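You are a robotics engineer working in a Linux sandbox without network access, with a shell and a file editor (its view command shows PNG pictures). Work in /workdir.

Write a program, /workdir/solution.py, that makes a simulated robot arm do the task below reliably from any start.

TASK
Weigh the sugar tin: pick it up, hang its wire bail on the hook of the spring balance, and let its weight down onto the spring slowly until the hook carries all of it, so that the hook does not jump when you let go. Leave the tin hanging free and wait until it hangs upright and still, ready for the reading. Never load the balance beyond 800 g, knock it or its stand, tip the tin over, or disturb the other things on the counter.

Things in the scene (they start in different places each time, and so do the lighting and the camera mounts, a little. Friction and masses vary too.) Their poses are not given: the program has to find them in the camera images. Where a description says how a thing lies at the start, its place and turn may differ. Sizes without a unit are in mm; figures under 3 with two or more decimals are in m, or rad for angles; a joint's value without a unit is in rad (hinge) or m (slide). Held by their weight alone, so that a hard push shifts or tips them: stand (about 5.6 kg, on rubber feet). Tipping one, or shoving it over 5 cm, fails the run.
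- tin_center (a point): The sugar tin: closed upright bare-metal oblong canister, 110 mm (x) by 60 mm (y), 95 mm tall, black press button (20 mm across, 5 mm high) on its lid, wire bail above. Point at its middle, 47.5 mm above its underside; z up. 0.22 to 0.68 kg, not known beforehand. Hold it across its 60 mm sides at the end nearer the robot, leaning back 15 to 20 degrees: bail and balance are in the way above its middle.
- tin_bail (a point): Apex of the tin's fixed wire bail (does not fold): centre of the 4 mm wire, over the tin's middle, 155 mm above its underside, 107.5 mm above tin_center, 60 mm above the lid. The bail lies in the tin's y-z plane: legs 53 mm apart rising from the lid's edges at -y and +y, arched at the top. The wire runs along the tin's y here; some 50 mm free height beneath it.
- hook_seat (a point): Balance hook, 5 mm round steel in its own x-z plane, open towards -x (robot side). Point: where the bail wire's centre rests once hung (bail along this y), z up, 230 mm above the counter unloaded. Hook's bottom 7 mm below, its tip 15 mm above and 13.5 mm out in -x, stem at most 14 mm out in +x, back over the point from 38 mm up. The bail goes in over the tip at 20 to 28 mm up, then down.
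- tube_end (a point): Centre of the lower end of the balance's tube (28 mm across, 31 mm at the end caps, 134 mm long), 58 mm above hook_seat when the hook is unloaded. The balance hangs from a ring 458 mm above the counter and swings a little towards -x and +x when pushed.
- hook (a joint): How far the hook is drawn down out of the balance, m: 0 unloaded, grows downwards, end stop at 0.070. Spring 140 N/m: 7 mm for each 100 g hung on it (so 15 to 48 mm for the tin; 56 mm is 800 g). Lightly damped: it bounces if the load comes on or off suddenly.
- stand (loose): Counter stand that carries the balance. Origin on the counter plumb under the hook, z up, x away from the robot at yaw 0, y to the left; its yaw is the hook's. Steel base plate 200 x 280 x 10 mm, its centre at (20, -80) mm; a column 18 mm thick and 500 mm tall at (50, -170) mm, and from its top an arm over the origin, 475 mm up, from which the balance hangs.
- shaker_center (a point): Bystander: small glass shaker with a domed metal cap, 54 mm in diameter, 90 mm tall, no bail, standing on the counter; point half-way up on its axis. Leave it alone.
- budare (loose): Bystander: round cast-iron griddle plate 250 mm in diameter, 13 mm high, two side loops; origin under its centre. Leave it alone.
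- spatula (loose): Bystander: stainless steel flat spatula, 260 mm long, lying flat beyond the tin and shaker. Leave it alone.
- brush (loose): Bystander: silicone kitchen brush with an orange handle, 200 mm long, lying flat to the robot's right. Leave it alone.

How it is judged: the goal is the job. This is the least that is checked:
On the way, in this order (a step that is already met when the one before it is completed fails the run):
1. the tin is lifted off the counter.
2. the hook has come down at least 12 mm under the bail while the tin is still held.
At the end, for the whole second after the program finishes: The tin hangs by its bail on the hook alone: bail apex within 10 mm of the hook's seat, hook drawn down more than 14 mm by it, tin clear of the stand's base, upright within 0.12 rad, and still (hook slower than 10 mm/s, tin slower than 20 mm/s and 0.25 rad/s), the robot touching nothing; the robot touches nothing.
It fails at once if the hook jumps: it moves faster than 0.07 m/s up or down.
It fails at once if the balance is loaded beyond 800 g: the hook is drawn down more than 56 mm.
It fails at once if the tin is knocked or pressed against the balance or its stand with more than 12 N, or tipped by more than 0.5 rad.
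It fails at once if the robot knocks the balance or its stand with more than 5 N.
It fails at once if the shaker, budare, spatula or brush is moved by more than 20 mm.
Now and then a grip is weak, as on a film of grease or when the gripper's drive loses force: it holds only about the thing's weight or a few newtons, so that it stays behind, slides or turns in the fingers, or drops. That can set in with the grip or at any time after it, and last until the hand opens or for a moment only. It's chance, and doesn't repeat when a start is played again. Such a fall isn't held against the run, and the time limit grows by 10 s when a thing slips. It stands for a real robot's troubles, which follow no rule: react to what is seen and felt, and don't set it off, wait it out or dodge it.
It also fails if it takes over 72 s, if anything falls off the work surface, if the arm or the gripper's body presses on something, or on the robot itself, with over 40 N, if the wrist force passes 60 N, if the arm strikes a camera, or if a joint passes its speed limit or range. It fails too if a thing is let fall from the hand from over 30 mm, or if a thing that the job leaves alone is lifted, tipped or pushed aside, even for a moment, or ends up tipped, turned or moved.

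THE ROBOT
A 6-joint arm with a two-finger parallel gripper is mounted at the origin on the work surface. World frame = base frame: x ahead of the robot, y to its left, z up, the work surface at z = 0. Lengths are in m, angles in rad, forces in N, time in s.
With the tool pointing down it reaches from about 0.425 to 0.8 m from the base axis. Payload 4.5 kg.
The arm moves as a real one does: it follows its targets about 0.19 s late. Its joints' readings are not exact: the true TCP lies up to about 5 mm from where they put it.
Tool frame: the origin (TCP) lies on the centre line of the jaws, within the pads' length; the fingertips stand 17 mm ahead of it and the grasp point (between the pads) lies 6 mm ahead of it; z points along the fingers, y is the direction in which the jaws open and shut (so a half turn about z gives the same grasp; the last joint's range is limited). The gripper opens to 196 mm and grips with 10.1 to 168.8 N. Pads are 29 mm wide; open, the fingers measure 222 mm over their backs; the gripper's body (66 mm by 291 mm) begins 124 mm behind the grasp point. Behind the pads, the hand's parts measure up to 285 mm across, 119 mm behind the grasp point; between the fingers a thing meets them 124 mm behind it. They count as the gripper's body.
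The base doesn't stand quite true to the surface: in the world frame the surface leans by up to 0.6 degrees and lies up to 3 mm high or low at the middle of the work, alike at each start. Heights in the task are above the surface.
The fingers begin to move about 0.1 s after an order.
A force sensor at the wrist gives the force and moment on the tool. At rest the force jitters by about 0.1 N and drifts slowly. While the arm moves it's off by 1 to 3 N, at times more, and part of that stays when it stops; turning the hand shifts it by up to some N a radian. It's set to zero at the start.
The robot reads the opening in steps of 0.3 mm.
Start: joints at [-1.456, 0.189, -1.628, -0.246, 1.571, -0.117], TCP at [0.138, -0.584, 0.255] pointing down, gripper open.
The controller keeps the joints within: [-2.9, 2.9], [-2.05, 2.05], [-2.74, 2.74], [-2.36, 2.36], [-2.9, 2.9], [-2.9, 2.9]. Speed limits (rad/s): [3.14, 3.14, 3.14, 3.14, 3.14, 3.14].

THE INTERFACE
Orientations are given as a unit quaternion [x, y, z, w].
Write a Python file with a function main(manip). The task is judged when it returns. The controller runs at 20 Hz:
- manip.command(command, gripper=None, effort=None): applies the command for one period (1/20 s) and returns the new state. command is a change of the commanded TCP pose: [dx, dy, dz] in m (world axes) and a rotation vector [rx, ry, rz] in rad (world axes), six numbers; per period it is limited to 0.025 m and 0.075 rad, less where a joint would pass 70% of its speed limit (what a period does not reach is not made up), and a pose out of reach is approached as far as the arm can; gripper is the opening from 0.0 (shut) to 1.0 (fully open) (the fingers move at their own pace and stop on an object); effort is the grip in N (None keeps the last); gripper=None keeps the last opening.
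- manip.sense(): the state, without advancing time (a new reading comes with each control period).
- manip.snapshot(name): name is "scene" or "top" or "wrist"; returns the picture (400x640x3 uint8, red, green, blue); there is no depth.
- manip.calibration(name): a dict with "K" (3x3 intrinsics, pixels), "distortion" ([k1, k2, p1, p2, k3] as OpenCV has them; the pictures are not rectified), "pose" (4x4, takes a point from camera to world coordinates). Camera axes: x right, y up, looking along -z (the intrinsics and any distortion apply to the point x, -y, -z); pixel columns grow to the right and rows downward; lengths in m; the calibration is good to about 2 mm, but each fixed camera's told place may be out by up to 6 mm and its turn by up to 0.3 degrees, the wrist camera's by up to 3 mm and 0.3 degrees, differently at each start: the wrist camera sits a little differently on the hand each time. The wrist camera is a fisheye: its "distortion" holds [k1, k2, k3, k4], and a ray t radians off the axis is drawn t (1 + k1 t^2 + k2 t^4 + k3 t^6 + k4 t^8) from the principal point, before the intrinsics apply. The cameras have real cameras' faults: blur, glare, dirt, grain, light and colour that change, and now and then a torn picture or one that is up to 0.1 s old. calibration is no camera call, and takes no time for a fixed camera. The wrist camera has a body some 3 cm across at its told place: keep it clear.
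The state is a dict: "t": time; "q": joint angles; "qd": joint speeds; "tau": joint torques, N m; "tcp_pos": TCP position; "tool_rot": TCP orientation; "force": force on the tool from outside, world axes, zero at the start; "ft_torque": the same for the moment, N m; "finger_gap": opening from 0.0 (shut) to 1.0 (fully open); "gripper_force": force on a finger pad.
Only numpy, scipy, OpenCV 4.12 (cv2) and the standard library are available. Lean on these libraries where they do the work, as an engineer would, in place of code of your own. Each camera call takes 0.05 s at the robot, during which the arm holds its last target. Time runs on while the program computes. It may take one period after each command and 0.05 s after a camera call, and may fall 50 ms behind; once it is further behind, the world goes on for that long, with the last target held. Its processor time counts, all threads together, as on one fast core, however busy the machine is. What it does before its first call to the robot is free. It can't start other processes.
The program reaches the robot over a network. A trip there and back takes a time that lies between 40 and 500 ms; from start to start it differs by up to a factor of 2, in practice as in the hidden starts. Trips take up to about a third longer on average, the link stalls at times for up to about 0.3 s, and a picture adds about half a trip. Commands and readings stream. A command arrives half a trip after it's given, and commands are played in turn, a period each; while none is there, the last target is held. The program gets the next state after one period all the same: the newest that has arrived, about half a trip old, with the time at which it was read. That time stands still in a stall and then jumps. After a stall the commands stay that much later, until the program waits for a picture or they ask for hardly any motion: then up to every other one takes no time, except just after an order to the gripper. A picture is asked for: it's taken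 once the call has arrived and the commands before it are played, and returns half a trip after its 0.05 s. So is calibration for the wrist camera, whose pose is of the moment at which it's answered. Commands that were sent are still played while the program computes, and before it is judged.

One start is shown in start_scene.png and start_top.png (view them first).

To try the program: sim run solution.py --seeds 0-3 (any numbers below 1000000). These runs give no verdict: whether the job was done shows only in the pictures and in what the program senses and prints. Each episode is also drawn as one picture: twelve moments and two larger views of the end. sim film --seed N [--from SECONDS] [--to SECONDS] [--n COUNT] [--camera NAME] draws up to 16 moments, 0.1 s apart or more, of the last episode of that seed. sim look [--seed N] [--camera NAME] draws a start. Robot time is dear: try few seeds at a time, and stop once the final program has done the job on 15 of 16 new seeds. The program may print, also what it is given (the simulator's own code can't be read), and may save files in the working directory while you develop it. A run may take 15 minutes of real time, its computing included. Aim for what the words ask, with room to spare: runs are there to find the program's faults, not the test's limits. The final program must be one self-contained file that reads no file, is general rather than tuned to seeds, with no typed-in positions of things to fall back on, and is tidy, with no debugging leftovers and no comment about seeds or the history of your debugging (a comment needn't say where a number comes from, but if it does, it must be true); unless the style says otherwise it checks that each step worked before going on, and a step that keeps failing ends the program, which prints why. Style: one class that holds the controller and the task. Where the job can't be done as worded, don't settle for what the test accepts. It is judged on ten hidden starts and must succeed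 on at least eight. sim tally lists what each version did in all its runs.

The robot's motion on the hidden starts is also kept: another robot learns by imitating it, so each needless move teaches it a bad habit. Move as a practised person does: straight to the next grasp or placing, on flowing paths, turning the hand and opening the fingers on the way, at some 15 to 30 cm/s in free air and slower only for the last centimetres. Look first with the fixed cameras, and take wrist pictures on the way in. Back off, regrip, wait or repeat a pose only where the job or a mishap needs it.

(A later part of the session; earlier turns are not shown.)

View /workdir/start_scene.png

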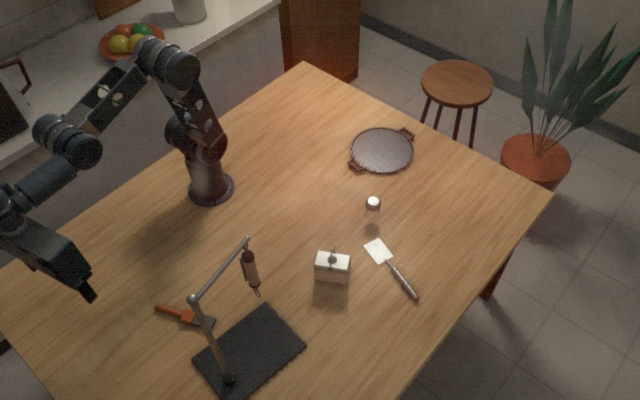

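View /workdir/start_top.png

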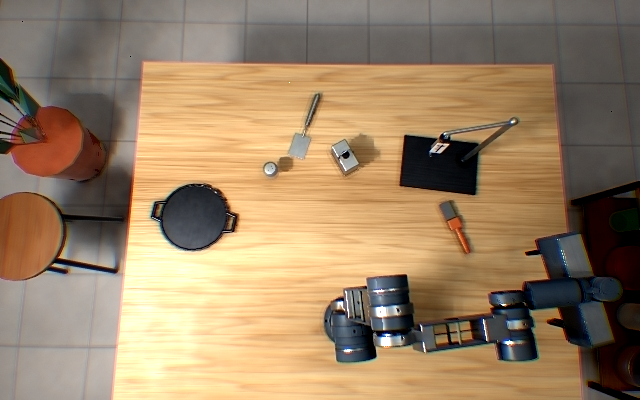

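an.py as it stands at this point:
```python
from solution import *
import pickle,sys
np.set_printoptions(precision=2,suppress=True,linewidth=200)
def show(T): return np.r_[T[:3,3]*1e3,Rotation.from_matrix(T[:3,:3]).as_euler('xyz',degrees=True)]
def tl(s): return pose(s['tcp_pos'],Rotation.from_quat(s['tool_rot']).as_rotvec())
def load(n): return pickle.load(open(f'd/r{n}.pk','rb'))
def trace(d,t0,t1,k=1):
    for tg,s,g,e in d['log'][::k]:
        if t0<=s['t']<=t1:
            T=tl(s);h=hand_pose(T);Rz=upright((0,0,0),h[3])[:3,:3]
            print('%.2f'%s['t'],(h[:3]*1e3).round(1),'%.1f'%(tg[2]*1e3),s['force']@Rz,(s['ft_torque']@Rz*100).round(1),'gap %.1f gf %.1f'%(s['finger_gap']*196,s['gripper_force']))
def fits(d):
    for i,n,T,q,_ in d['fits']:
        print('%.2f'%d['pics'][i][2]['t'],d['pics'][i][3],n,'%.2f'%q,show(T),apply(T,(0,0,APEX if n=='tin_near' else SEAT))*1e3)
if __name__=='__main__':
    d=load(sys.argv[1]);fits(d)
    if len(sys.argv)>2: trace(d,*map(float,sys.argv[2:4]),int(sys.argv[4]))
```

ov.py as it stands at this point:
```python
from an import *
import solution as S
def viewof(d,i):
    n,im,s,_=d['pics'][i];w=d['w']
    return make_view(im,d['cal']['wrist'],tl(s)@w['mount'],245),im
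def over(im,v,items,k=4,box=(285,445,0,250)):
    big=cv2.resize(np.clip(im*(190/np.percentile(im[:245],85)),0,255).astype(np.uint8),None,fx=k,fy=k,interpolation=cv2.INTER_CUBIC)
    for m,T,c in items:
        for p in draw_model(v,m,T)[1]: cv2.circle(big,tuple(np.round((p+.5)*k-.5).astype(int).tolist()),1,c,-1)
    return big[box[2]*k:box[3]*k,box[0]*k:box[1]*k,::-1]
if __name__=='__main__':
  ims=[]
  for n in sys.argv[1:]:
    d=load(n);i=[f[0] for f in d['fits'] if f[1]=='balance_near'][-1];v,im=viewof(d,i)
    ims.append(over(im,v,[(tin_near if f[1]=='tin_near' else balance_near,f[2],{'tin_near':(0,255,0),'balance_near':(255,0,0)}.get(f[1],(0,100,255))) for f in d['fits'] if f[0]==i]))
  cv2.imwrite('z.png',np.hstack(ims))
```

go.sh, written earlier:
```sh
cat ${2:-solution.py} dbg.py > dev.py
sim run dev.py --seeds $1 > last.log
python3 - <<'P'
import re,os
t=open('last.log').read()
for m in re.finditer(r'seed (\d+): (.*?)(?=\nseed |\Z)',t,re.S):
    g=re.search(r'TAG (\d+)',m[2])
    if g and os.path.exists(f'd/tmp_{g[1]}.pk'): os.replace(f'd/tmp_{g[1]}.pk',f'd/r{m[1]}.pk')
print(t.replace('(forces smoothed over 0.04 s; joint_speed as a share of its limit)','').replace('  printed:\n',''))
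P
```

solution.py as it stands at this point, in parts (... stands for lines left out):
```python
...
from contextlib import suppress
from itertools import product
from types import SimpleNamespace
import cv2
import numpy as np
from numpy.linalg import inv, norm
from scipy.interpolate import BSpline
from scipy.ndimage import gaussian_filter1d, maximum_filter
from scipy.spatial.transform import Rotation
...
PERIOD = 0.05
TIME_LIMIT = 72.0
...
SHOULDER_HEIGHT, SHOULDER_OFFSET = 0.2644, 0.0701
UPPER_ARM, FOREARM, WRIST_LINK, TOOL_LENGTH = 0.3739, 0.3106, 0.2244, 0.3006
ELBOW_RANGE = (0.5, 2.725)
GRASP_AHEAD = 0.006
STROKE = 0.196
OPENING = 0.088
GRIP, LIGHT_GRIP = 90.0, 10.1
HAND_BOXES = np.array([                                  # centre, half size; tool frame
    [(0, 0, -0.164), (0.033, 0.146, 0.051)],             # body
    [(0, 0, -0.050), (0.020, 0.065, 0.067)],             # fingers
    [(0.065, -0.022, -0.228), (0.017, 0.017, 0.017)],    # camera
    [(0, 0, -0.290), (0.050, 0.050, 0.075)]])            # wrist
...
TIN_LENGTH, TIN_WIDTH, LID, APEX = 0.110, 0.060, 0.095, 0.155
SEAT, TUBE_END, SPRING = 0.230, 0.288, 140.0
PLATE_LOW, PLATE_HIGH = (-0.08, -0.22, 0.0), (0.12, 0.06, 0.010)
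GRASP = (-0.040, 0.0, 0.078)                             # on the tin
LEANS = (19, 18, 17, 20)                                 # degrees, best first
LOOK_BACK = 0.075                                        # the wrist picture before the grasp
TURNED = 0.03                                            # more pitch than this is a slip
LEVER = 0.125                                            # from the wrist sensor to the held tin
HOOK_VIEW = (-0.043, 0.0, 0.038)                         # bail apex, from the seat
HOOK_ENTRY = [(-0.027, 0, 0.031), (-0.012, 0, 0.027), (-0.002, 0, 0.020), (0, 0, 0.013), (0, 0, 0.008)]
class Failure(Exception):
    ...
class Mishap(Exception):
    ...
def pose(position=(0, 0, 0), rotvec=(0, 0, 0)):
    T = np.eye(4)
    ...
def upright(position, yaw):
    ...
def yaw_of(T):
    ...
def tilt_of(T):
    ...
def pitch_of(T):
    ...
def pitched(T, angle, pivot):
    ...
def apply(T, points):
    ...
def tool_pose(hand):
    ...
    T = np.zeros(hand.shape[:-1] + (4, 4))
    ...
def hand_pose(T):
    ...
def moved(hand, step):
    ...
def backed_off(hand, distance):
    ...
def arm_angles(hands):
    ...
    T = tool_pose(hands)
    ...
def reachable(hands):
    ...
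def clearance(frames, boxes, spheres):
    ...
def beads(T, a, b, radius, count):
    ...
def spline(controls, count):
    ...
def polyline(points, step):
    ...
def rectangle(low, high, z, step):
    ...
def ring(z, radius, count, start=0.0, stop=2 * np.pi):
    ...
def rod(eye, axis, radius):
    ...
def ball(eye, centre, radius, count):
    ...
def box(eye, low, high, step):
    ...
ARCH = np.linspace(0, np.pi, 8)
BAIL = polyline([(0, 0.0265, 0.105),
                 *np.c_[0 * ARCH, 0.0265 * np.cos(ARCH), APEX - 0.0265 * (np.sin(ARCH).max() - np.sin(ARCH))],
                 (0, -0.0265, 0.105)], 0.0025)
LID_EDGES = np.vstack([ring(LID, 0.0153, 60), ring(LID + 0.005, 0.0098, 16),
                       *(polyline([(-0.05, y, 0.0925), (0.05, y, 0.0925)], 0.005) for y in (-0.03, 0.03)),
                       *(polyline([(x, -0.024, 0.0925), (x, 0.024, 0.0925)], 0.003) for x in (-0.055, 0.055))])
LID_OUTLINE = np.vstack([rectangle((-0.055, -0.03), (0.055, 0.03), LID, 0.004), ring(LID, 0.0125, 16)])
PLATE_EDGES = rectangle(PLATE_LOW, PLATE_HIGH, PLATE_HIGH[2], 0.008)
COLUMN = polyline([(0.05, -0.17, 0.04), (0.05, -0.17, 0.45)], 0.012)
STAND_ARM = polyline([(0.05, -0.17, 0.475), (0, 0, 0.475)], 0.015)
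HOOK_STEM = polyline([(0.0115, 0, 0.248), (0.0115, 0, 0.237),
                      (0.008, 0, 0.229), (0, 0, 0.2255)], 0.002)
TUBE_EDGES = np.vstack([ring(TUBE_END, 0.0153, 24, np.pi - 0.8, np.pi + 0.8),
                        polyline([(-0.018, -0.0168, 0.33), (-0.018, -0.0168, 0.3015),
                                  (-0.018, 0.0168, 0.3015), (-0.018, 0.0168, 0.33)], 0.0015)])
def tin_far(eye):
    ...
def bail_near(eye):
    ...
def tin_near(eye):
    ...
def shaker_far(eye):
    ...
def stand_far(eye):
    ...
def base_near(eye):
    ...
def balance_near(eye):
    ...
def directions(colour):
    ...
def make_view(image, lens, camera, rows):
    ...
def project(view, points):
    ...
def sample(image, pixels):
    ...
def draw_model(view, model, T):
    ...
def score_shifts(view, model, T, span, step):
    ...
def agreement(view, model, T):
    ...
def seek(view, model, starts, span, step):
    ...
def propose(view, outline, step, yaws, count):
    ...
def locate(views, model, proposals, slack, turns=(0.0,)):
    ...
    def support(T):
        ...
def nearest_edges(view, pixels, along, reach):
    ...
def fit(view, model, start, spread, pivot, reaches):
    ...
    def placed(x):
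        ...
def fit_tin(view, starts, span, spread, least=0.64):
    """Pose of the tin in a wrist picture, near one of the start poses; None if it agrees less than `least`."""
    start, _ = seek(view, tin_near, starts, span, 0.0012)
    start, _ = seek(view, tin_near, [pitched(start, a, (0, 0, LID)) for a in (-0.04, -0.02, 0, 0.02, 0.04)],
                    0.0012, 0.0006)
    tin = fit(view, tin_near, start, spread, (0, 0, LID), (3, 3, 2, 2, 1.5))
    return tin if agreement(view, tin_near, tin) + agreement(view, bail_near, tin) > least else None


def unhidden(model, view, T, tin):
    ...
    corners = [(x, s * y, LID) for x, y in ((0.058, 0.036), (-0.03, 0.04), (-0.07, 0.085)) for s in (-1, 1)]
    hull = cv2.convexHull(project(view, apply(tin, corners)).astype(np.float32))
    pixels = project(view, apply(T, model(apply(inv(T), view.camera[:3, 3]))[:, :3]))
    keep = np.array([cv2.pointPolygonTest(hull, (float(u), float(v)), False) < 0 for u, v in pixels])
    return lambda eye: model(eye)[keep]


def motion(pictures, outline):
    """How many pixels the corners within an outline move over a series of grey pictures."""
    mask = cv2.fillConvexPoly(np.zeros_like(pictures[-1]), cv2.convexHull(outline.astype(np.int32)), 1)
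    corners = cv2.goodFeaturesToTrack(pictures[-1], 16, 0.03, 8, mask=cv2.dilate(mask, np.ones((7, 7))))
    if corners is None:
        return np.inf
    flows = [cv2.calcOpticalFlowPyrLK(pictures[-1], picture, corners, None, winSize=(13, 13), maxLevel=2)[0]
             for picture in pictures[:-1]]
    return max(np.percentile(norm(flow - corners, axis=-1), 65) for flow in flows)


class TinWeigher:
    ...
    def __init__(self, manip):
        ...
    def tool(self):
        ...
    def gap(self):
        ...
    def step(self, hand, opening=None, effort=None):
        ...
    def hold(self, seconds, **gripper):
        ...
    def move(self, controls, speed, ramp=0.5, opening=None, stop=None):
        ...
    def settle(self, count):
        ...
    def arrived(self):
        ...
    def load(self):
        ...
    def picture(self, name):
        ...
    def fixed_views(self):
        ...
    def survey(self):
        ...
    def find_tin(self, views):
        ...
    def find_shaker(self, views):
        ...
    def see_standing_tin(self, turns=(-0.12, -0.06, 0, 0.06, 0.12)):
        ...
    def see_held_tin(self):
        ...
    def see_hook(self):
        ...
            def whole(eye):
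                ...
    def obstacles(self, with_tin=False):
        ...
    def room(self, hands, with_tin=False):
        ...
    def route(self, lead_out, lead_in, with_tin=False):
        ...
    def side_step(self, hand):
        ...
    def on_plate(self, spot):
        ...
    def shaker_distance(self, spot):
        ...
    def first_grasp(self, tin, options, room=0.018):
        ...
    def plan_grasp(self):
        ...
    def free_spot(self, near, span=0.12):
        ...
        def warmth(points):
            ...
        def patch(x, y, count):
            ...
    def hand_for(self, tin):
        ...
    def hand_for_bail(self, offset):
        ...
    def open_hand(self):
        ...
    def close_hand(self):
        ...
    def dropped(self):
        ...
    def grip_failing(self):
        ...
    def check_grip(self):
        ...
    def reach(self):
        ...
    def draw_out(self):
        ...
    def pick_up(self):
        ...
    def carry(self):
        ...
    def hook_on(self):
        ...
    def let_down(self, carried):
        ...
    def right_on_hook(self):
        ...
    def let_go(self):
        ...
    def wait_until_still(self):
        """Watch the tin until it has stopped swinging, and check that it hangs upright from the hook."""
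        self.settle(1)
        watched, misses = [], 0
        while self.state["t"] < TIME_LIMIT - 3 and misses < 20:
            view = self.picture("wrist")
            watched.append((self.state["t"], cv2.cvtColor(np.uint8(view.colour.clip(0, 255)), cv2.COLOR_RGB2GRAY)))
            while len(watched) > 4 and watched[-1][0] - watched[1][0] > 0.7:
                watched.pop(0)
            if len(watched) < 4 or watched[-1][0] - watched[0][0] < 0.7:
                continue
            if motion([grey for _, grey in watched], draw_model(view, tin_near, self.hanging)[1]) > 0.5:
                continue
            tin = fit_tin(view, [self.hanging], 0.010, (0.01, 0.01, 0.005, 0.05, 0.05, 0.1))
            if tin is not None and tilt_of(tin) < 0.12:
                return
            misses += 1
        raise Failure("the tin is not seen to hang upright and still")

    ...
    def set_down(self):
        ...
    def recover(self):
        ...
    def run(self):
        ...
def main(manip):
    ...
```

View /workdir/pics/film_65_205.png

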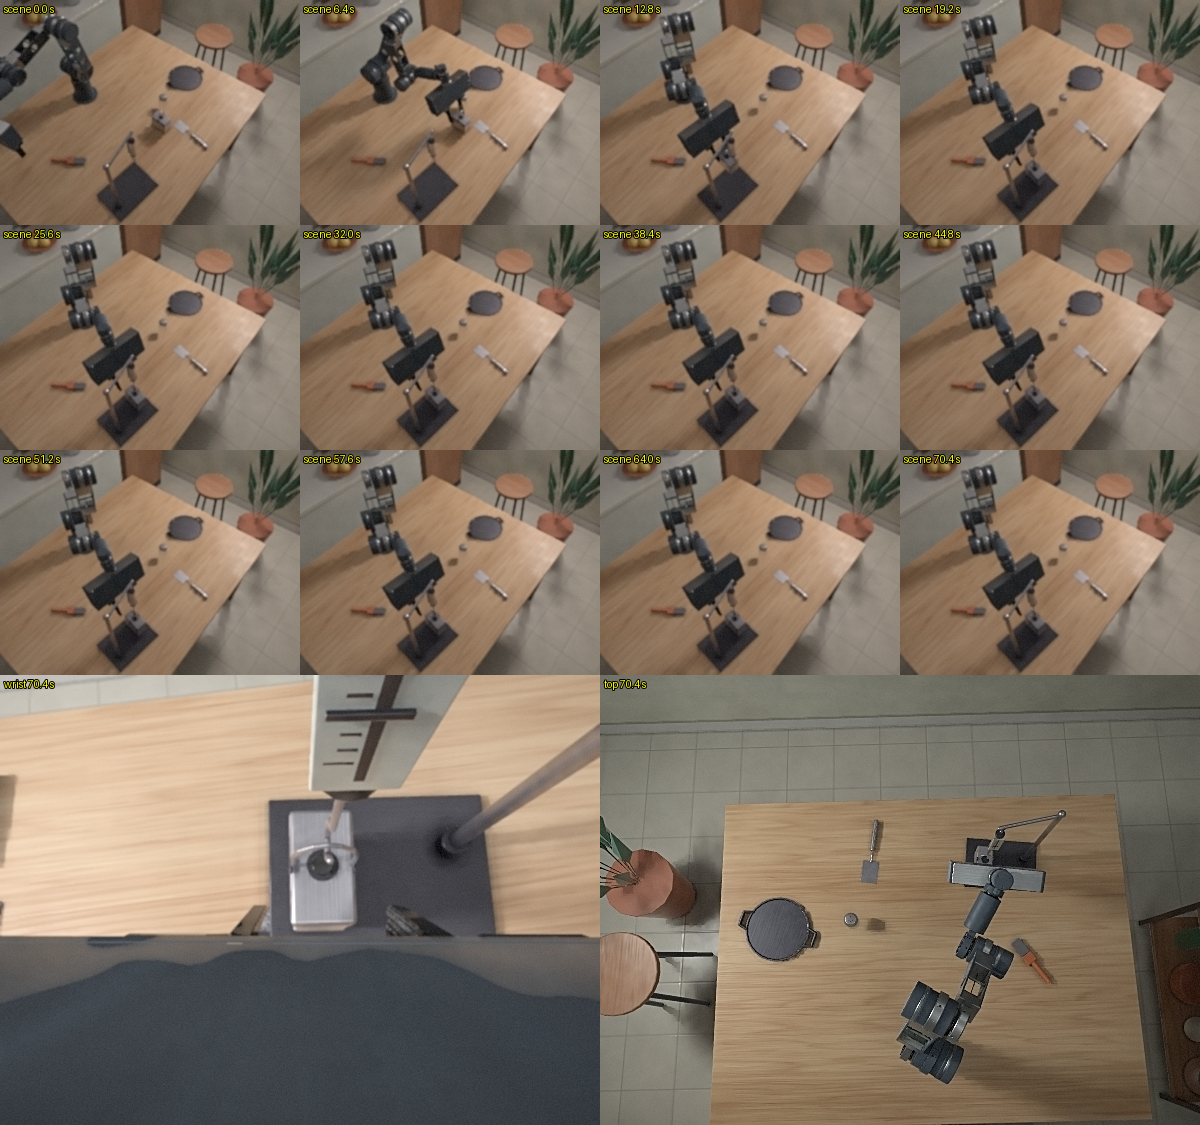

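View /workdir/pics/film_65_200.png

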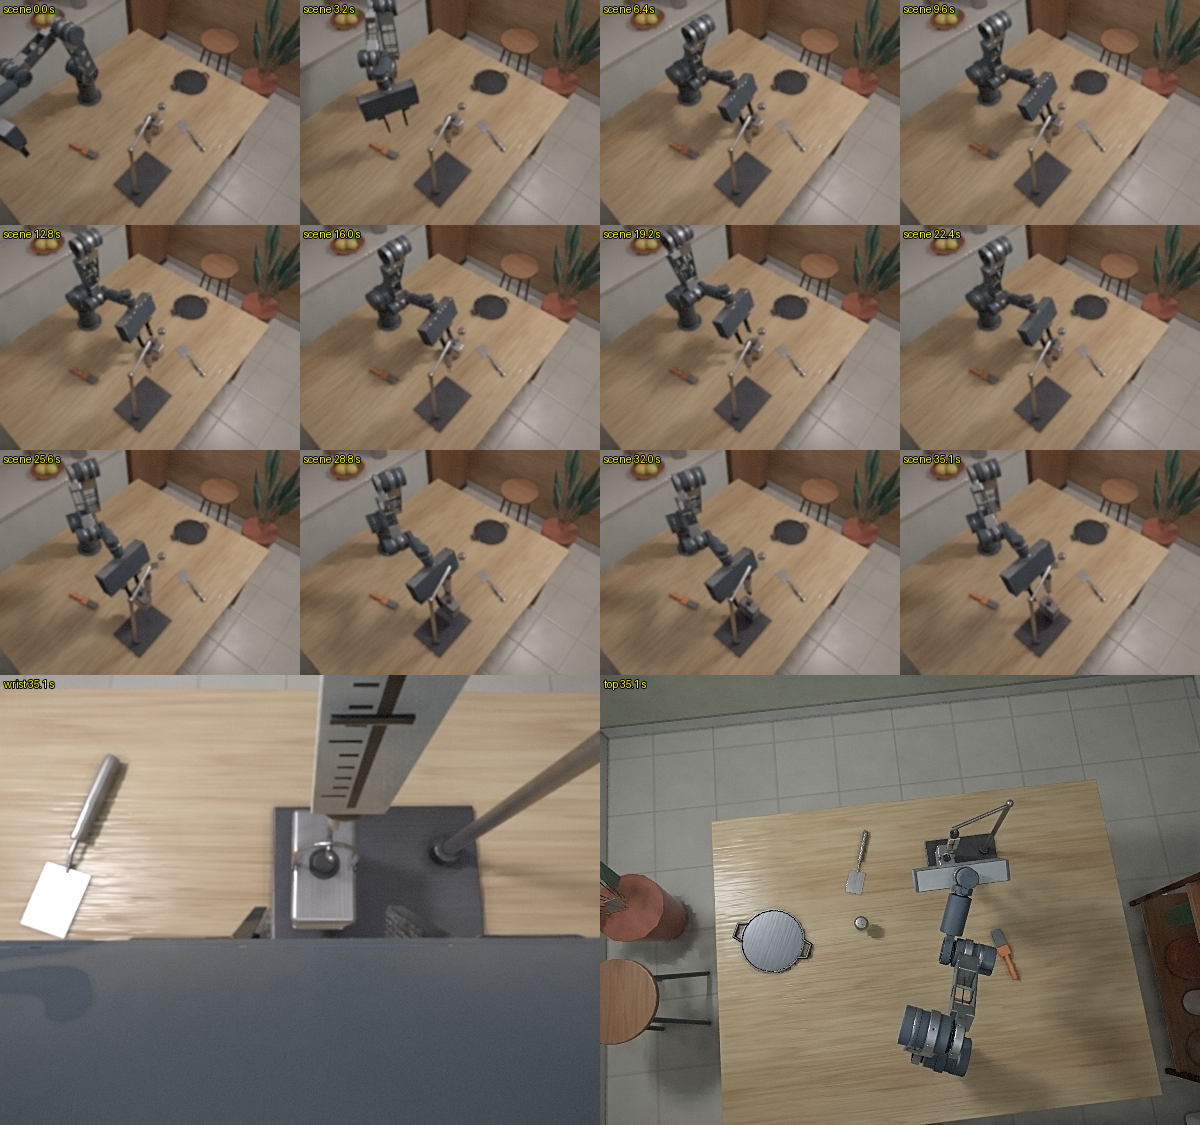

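```bash
cd /workdir; printf '\nTIME_LIMIT=27\n' > inj6.py; bash go.sh 205 inj6.py;  bash go.sh 200; python3 an.py 200; python3 - <<'E'
from ov import *
d=load(205);I=[i for i,p in enumerate(d['pics']) if p[3]=='wait_until_still']
V=[viewof(d,i) for i in I];G=[cv2.cvtColor(np.uint8(v.colour.clip(0,255)),cv2.COLOR_RGB2GRAY) for v,_ in V]
o=draw_model(V[0][0],tin_near,d['w']['hanging'])[1]
print([round(float(motion(G[k:k+5],o)),2) for k in range(len(G)-5)])
cv2.imwrite('z.png',np.hstack([im[:260,260:460,::-1] for _,im in V[-7:]]))
E
```

View /workdir/z.png

```text
seed 205: ran (25.49 s, 0.97 s of it while the program computed)
  peaks : {'wrist_N': 8.15, 'joint_speed': 0.31}
    STOP the tin is not seen to hang upright and still
    TAG 17119667 survey@0.0 reach@0.4 pick_up@6.3 carry@8.7 hook_on@11.6 let_down@14.1 let_go@17.6 wait_until_still@19.0
seed 205 drawn, picture: /workdir/pics/film_66_205.png
1 run

seed 200: ran (19.82 s, 0.88 s of it while the program computed)
  peaks : {'wrist_N': 4.61, 'joint_speed': 0.39}
    The tin hangs still on the balance; it weighs about 350 g.
    TAG 16817841 survey@0.0 reach@0.4 pick_up@5.9 carry@8.4 hook_on@10.8 let_down@13.2 let_go@15.9 wait_until_still@17.2
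seed 200 drawn, picture: /workdir/pics/film_67_200.png
1 run

4.67 reach tin_near 1.07 [513.94 101.93  -3.26  -0.    -0.85  11.87] [511.68 101.46 151.72]
8.38 pick_up tin_near 1.10 [513.25 101.71   8.96   0.05  -0.72  11.71] [511.38 101.19 163.95]
11.54 hook_on tin_near 0.83 [ 622.7  -124.73  115.5    -0.08   -1.24    2.1 ] [ 619.33 -124.63  270.46]
11.54 hook_on <lambda> 0.81 [ 668.16 -113.45   -0.94    0.04   -0.2     1.65] [ 667.36 -113.63  229.06]
11.54 hook_on whole 0.70 [ 666.65 -111.45    2.54   -0.02    0.05    1.46] [ 666.85 -111.36  232.54]
18.48 wait_until_still tin_near 0.90 [ 669.43 -110.59   53.71    0.52   -1.51    0.47] [ 665.37 -112.04  208.65]
[1.95, 0.9, 2.03, 0.79, 1.46, 1.84, 4.24, 5.25, 0.78, 4.55, 1.6, 2.48, 5.13, 3.05, 1.57, 0.68, 0.82, 0.7]
```

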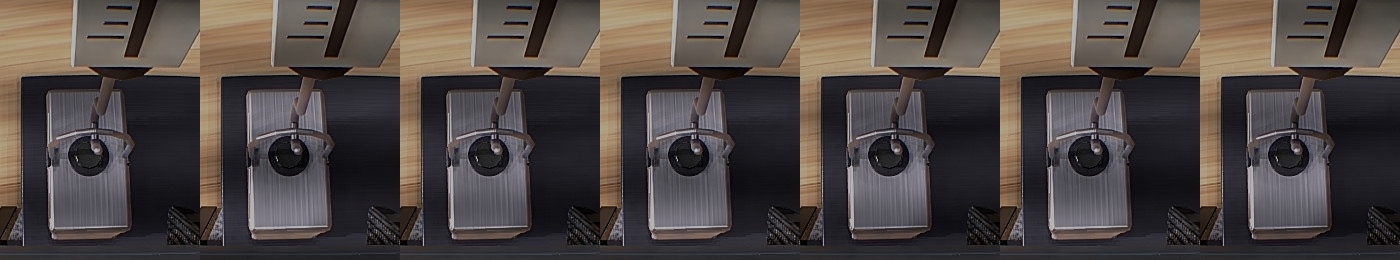

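```bash
cd /workdir; python3 - <<'E'
s=open('solution.py').read()
def rep(a,b):
    global s
    assert a in s,a
    s=s.replace(a,b)
rep('''def motion(pictures''','''def texture(view):
    """A grey picture of local contrast alone, which flickering light leaves unchanged."""
    grey = np.log(view.colour.mean(2) + 10)
    return np.uint8(np.clip(128 + 150 * (grey - cv2.GaussianBlur(grey, (0, 0), 3)), 0, 255))


def motion(pictures''')
rep("cv2.cvtColor(np.uint8(view.colour.clip(0, 255)), cv2.COLOR_RGB2GRAY)))","texture(view)))")
rep('''        watched, misses = [], 0
        while self.state["t"] < TIME_LIMIT - 3 and misses < 20:''','''        watched, deadline = [], min(self.state["t"] + 15, TIME_LIMIT - 3)
        while not watched or self.state["t"] < deadline:''')
rep("            misses += 1\n","")
open('solution.py','w').write(s)
E
cat > q2.py <<'E'
from ov import *
import glob,solution as S,time
for n in (205,13,15,0,11,102,104,106):
    d=load(n);I=[i for i,p in enumerate(d['pics']) if p[3]=='wait_until_still'];V=[viewof(d,i)[0] for i in I];G=[texture(v) for v in V]
    T=[f for f in d['fits'] if f[1]=='tin_near'][-1][2] if n!=205 else d['w']['hanging']
    o=draw_model(V[-1],tin_near,T)[1];print(n,[round(float(motion(G[k:k+5],o)),2) for k in range(min(len(G)-4,16))])
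rng=np.random.default_rng(0)
def test(fine):
  bad=0;N=0;Q=[];t=time.process_time()
  for f in sorted(glob.glob('d/r*.pk')):
    d=pickle.load(open(f,'rb'))
    for i,n,T,q,st in d['fits']:
        if n!='tin_near' or d['pics'][i][3] not in('pick_up','hook_on') or pitch_of(T)>0 or 'r18' in f or 'r26' in f: continue
        v,im=viewof(d,i);H=tl(d['pics'][i][2])
        for k in range(3):
            ex=upright(apply(T,(0,0,LID))-(0,0,LID)+rng.normal(0,1,3)*(.002,.002,.002),yaw_of(T)+rng.normal()*.015);pads=apply(inv(ex)@H,(0,0,GRASP_AHEAD))
            start,_=seek(v,tin_near,[pitched(ex,p,pads) for p in np.arange(-.02,.3,.06)],.006,.0012)
            start,_=seek(v,tin_near,[pitched(start,a,(0,0,LID)) for a in fine],.0012,.0006)
            R=fit(v,tin_near,start,(.01,.01,.005,.005,.03,.03),(0,0,LID),(3,3,2,2,1.5));qq=agreement(v,tin_near,R)+agreement(v,bail_near,R)
            N+=1;Q.append(qq)
            if pitch_of(R)>TURNED or norm(apply(R,(0,0,APEX))-apply(T,(0,0,APEX)))>.004: bad+=1;print('   ',f,d['pics'][i][3],'%.3f q %.2f/%.2f'%(pitch_of(R),qq,q),(apply(R,(0,0,APEX))-apply(T,(0,0,APEX)))*1e3)
  print(len(fine),bad,N,np.percentile(Q,[0,2,10]))
test((-.04,-.02,0,.02,.04));test(np.arange(-.09,.091,.015))
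E
python3 q2.py
```

```text
205 [0.57, 0.23, 0.1, 0.06, 0.04, 0.03, 0.04, 0.02, 0.03, 0.03, 0.02, 0.04, 0.04, 0.03, 0.04, 0.03]
13 [0.97, 0.45, 0.28, 0.26, 0.18, 0.11, 0.1, 0.02, 0.01, 0.01, 0.01, 0.01, 0.01, 0.01, 0.01, 0.01]
15 [2.25, 0.77, 0.16, 0.18, 0.22, 0.13, 0.04, 0.03, 0.02, 0.02, 0.02, 0.01, 0.01, 0.01, 0.01, 0.01]
0 [0.51, 0.3, 0.18]
11 [0.43, 0.29]
102 [0.6, 0.42, 0.23, 0.14]
104 [0.58, 0.3, 0.19, 0.08]
106 [0.44, 0.32, 0.21]
    d/r104.pk hook_on -0.002 q 0.99/0.96 [ 1.45 -0.55 -3.79]
    d/r11.pk pick_up -0.063 q 0.85/0.67 [-1.46  0.76 -5.53]
    d/r23.pk hook_on 0.009 q 1.11/0.58 [ 3.16 -1.82 -7.69]
5 3 147 [0.64 0.84 0.92]
13 0 147 [0.82 0.83 0.92]
```

```bash
cd /workdir; python3 - <<'E'
s=open('solution.py').read()
a='''    start, _ = seek(view, tin_near, [pitched(start, a, (0, 0, LID)) for a in (-0.04, -0.02, 0, 0.02, 0.04)],
                    0.0012, 0.0006)'''
assert a in s
s=s.replace(a,'''    starts = [pitched(start, angle, (0, 0, LID)) for angle in np.linspace(-0.09, 0.09, 13)]
    start, _ = seek(view, tin_near, starts, 0.0012, 0.0006)''')
open('solution.py','w').write(s)
E
md5sum solution.py; sim run solution.py --seeds 300-307 | sed 's/(forces smoothed.*limit)//' | grep -v printed:
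```

```text
d9fc7e6a9a22e9385a6ba65fa2c1e292  solution.py
seed 300: ran (21.38 s, 1.42 s of it while the program computed)
  peaks : {'wrist_N': 5.04, 'joint_speed': 0.27}
    The tin hangs still on the balance; it weighs about 387 g.
seed 301: ran (22.41 s, 0.92 s of it while the program computed)
  peaks : {'wrist_N': 4.64, 'joint_speed': 0.29}
    The tin hangs still on the balance; it weighs about 351 g.
seed 302: ran (32.36 s, 1.93 s of it while the program computed)
  peaks : {'wrist_N': 10.45, 'joint_speed': 0.38}
    Mishap: the grip gave way.
    The tin hangs still on the balance; it weighs about 542 g.
seed 303: ran (21.02 s, 0.88 s of it while the program computed)
  peaks : {'wrist_N': 5.77, 'joint_speed': 0.31}
    The tin hangs still on the balance; it weighs about 452 g.
seed 304: ran (21.07 s, 0.92 s of it while the program computed)
  peaks : {'wrist_N': 5.93, 'joint_speed': 0.28}
    The tin hangs still on the balance; it weighs about 459 g.
seed 305: ran (22.89 s, 0.9 s of it while the program computed)
  peaks : {'wrist_N': 7.14, 'joint_speed': 0.4}
    The tin hangs still on the balance; it weighs about 611 g.
seed 306: ran (23.39 s, 0.95 s of it while the program computed)
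  peaks : {'wrist_N': 4.08, 'joint_speed': 0.28}
    The tin hangs still on the balance; it weighs about 283 g.
seed 307: ran (26.81 s, 1.07 s of it while the program computed)
  peaks : {'wrist_N': 5.03, 'joint_speed': 0.4}
    The tin hangs still on the balance; it weighs about 410 g.
seed 300 drawn, picture: /workdir/pics/film_75_300.png
seed 301 drawn, picture: /workdir/pics/film_75_301.png
seed 302 drawn, picture: /workdir/pics/film_75_302.png
seed 303 drawn, picture: /workdir/pics/film_75_303.png
seed 304 drawn, picture: /workdir/pics/film_75_304.png
seed 305 drawn, picture: /workdir/pics/film_75_305.png
seed 306 drawn, picture: /workdir/pics/film_75_306.png
seed 307 drawn, picture: /workdir/pics/film_75_307.png
8 run
```

```bash
cd /workdir; sim film --seed 302 --from 7 --to 22 --n 16; sim run solution.py --seeds 308-315 | sed 's/(forces smoothed.*limit)//' | grep -v printed:
```

```text
picture: /workdir/pics/part_1_302.png
seed 308: ran (19.38 s, 0.92 s of it while the program computed)
  peaks : {'wrist_N': 5.66, 'joint_speed': 0.37}
    The tin hangs still on the balance; it weighs about 435 g.
seed 309: ran (21.37 s, 0.92 s of it while the program computed)
  peaks : {'wrist_N': 7.63, 'joint_speed': 0.32}
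    The tin hangs still on the balance; it weighs about 634 g.
seed 310: ran (19.0 s, 0.92 s of it while the program computed)
  peaks : {'wrist_N': 3.99, 'joint_speed': 0.36}
    The tin hangs still on the balance; it weighs about 277 g.
seed 311: ran (20.56 s, 0.97 s of it while the program computed)
  peaks : {'wrist_N': 4.19, 'joint_speed': 0.39}
    The tin hangs still on the balance; it weighs about 280 g.
seed 312: ran (22.22 s, 0.92 s of it while the program computed)
  peaks : {'wrist_N': 6.46, 'joint_speed': 0.31}
    The tin hangs still on the balance; it weighs about 526 g.
seed 313: ran (28.17 s, 1.17 s of it while the program computed)
  peaks : {'wrist_N': 7.52, 'joint_speed': 0.3}
    Mishap: the grip gave way.
    The tin hangs still on the balance; it weighs about 605 g.
seed 314: ran (24.06 s, 0.99 s of it while the program computed)
  peaks : {'wrist_N': 3.73, 'joint_speed': 0.39}
    The tin hangs still on the balance; it weighs about 266 g.
seed 315: ran (21.69 s, 1.0 s of it while the program computed)
  peaks : {'wrist_N': 6.19, 'joint_speed': 0.4}
    The tin hangs still on the balance; it weighs about 524 g.
seed 308 drawn, picture: /workdir/pics/film_83_308.png
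seed 309 drawn, picture: /workdir/pics/film_83_309.png
seed 310 drawn, picture: /workdir/pics/film_83_310.png
seed 311 drawn, picture: /workdir/pics/film_83_311.png
seed 312 drawn, picture: /workdir/pics/film_83_312.png
seed 313 drawn, picture: /workdir/pics/film_83_313.png
seed 314 drawn, picture: /workdir/pics/film_83_314.png
seed 315 drawn, picture: /workdir/pics/film_83_315.png
8 run
```

```bash
cd /workdir; python3 - <<'E'
import cv2,glob,numpy as np
ims=[]
for s in range(300,316):
    im=cv2.imread(glob.glob(f'pics/film_*_{s}.png')[0]);a=im[675:945,230:510];b=im[450:675,900:1200];c=im[0:225,0:300]
    ims.append(np.hstack([cv2.resize(c[50:,20:260],(240,175)),cv2.resize(b[50:,20:260],(240,175)),cv2.resize(a,(182,175))]))
ims+=[0*ims[0]]*2
cv2.imwrite('z.png',np.vstack([np.hstack(ims[r*3:r*3+3]) for r in range(6)]))
E
sim tally | tail -8; md5sum solution.py; grep -n -i "seed\|debug\|open(" solution.py; sed -n 1,62p solution.py
```

View /workdir/z.png

View /workdir/pics/part_1_302.png

```text
version 11, dev.py: 1 runs, on seeds 22; peak wrist force 6 N, highest fall 0 mm, largest shift of a thing to be left alone 0 mm
version 12, dev.py: 1 runs, on seeds 26; peak wrist force 4 N, highest fall 4 mm, largest shift of a thing to be left alone 0 mm
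version 13, dev.py: 1 runs, on seeds 24; peak wrist force 7 N, highest fall 0 mm, largest shift of a thing to be left alone 0 mm
version 14, dev.py: 8 runs, on seeds 100-107; peak wrist force 8 N, highest fall 0 mm, largest shift of a thing to be left alone 0 mm
version 15, solution.py: 8 runs, on seeds 200-207; peak wrist force 8 N, highest fall 0 mm, largest shift of a thing to be left alone 0 mm
version 16, dev.py: 1 runs, on seeds 205; peak wrist force 8 N, highest fall 0 mm, largest shift of a thing to be left alone 0 mm
version 17, dev.py: 1 runs, on seeds 200; peak wrist force 5 N, highest fall 0 mm, largest shift of a thing to be left alone 0 mm
version 18, solution.py as it stands: 16 runs, on seeds 300-315; peak wrist force 10 N, highest fall 0 mm, largest shift of a thing to be left alone 1 mm
d9fc7e6a9a22e9385a6ba65fa2c1e292  solution.py
"""Weigh the sugar tin: hang it on the spring balance and leave it hanging still.

The fixed cameras find the tin and the stand, and the wrist camera refines both by
fitting edge models. The moment at the wrist tells what the tin weighs, and later how
much of that the hook has taken over.

A hand pose is [x, y, z, yaw, lean]: the grasp point, the heading of the hand and the
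angle by which it leans back from vertical. The wrist camera always faces outwards.
Poses of things are 4x4 matrices, with their origin in the middle of their underside.
"""
from contextlib import suppress
from itertools import product
from types import SimpleNamespace

import cv2
import numpy as np
from numpy.linalg import inv, norm
from scipy.interpolate import BSpline
from scipy.ndimage import gaussian_filter1d, maximum_filter
from scipy.spatial.transform import Rotation

cv2.setNumThreads(1)

PERIOD = 0.05
TIME_LIMIT = 72.0

# Arm and hand
SHOULDER_HEIGHT, SHOULDER_OFFSET = 0.2644, 0.0701
UPPER_ARM, FOREARM, WRIST_LINK, TOOL_LENGTH = 0.3739, 0.3106, 0.2244, 0.3006
ELBOW_RANGE = (0.5, 2.725)
GRASP_AHEAD = 0.006
STROKE = 0.196
OPENING = 0.088
GRIP, LIGHT_GRIP = 90.0, 10.1
HAND_BOXES = np.array([                                  # centre, half size; tool frame
    [(0, 0, -0.164), (0.033, 0.146, 0.051)],             # body
    [(0, 0, -0.050), (0.020, 0.065, 0.067)],             # fingers
    [(0.065, -0.022, -0.228), (0.017, 0.017, 0.017)],    # camera
    [(0, 0, -0.290), (0.050, 0.050, 0.075)]])            # wrist

# Tin and balance
TIN_LENGTH, TIN_WIDTH, LID, APEX = 0.110, 0.060, 0.095, 0.155
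SEAT, TUBE_END, SPRING = 0.230, 0.288, 140.0
PLATE_LOW, PLATE_HIGH = (-0.08, -0.22, 0.0), (0.12, 0.06, 0.010)
GRASP = (-0.040, 0.0, 0.078)                             # on the tin
LEANS = (19, 18, 17, 20)                                 # degrees, best first
LOOK_BACK = 0.075                                        # the wrist picture before the grasp
TURNED = 0.03                                            # more pitch than this is a slip
LEVER = 0.125                                            # from the wrist sensor to the held tin
HOOK_VIEW = (-0.043, 0.0, 0.038)                         # bail apex, from the seat
HOOK_ENTRY = [(-0.027, 0, 0.031), (-0.012, 0, 0.027), (-0.002, 0, 0.020), (0, 0, 0.013), (0, 0, 0.008)]


class Failure(Exception):
    """The job cannot go on."""


class Mishap(Exception):
    """A step went wrong, and the tin has to be picked up anew."""


# ---------------------------------------------------------------- geometry
```

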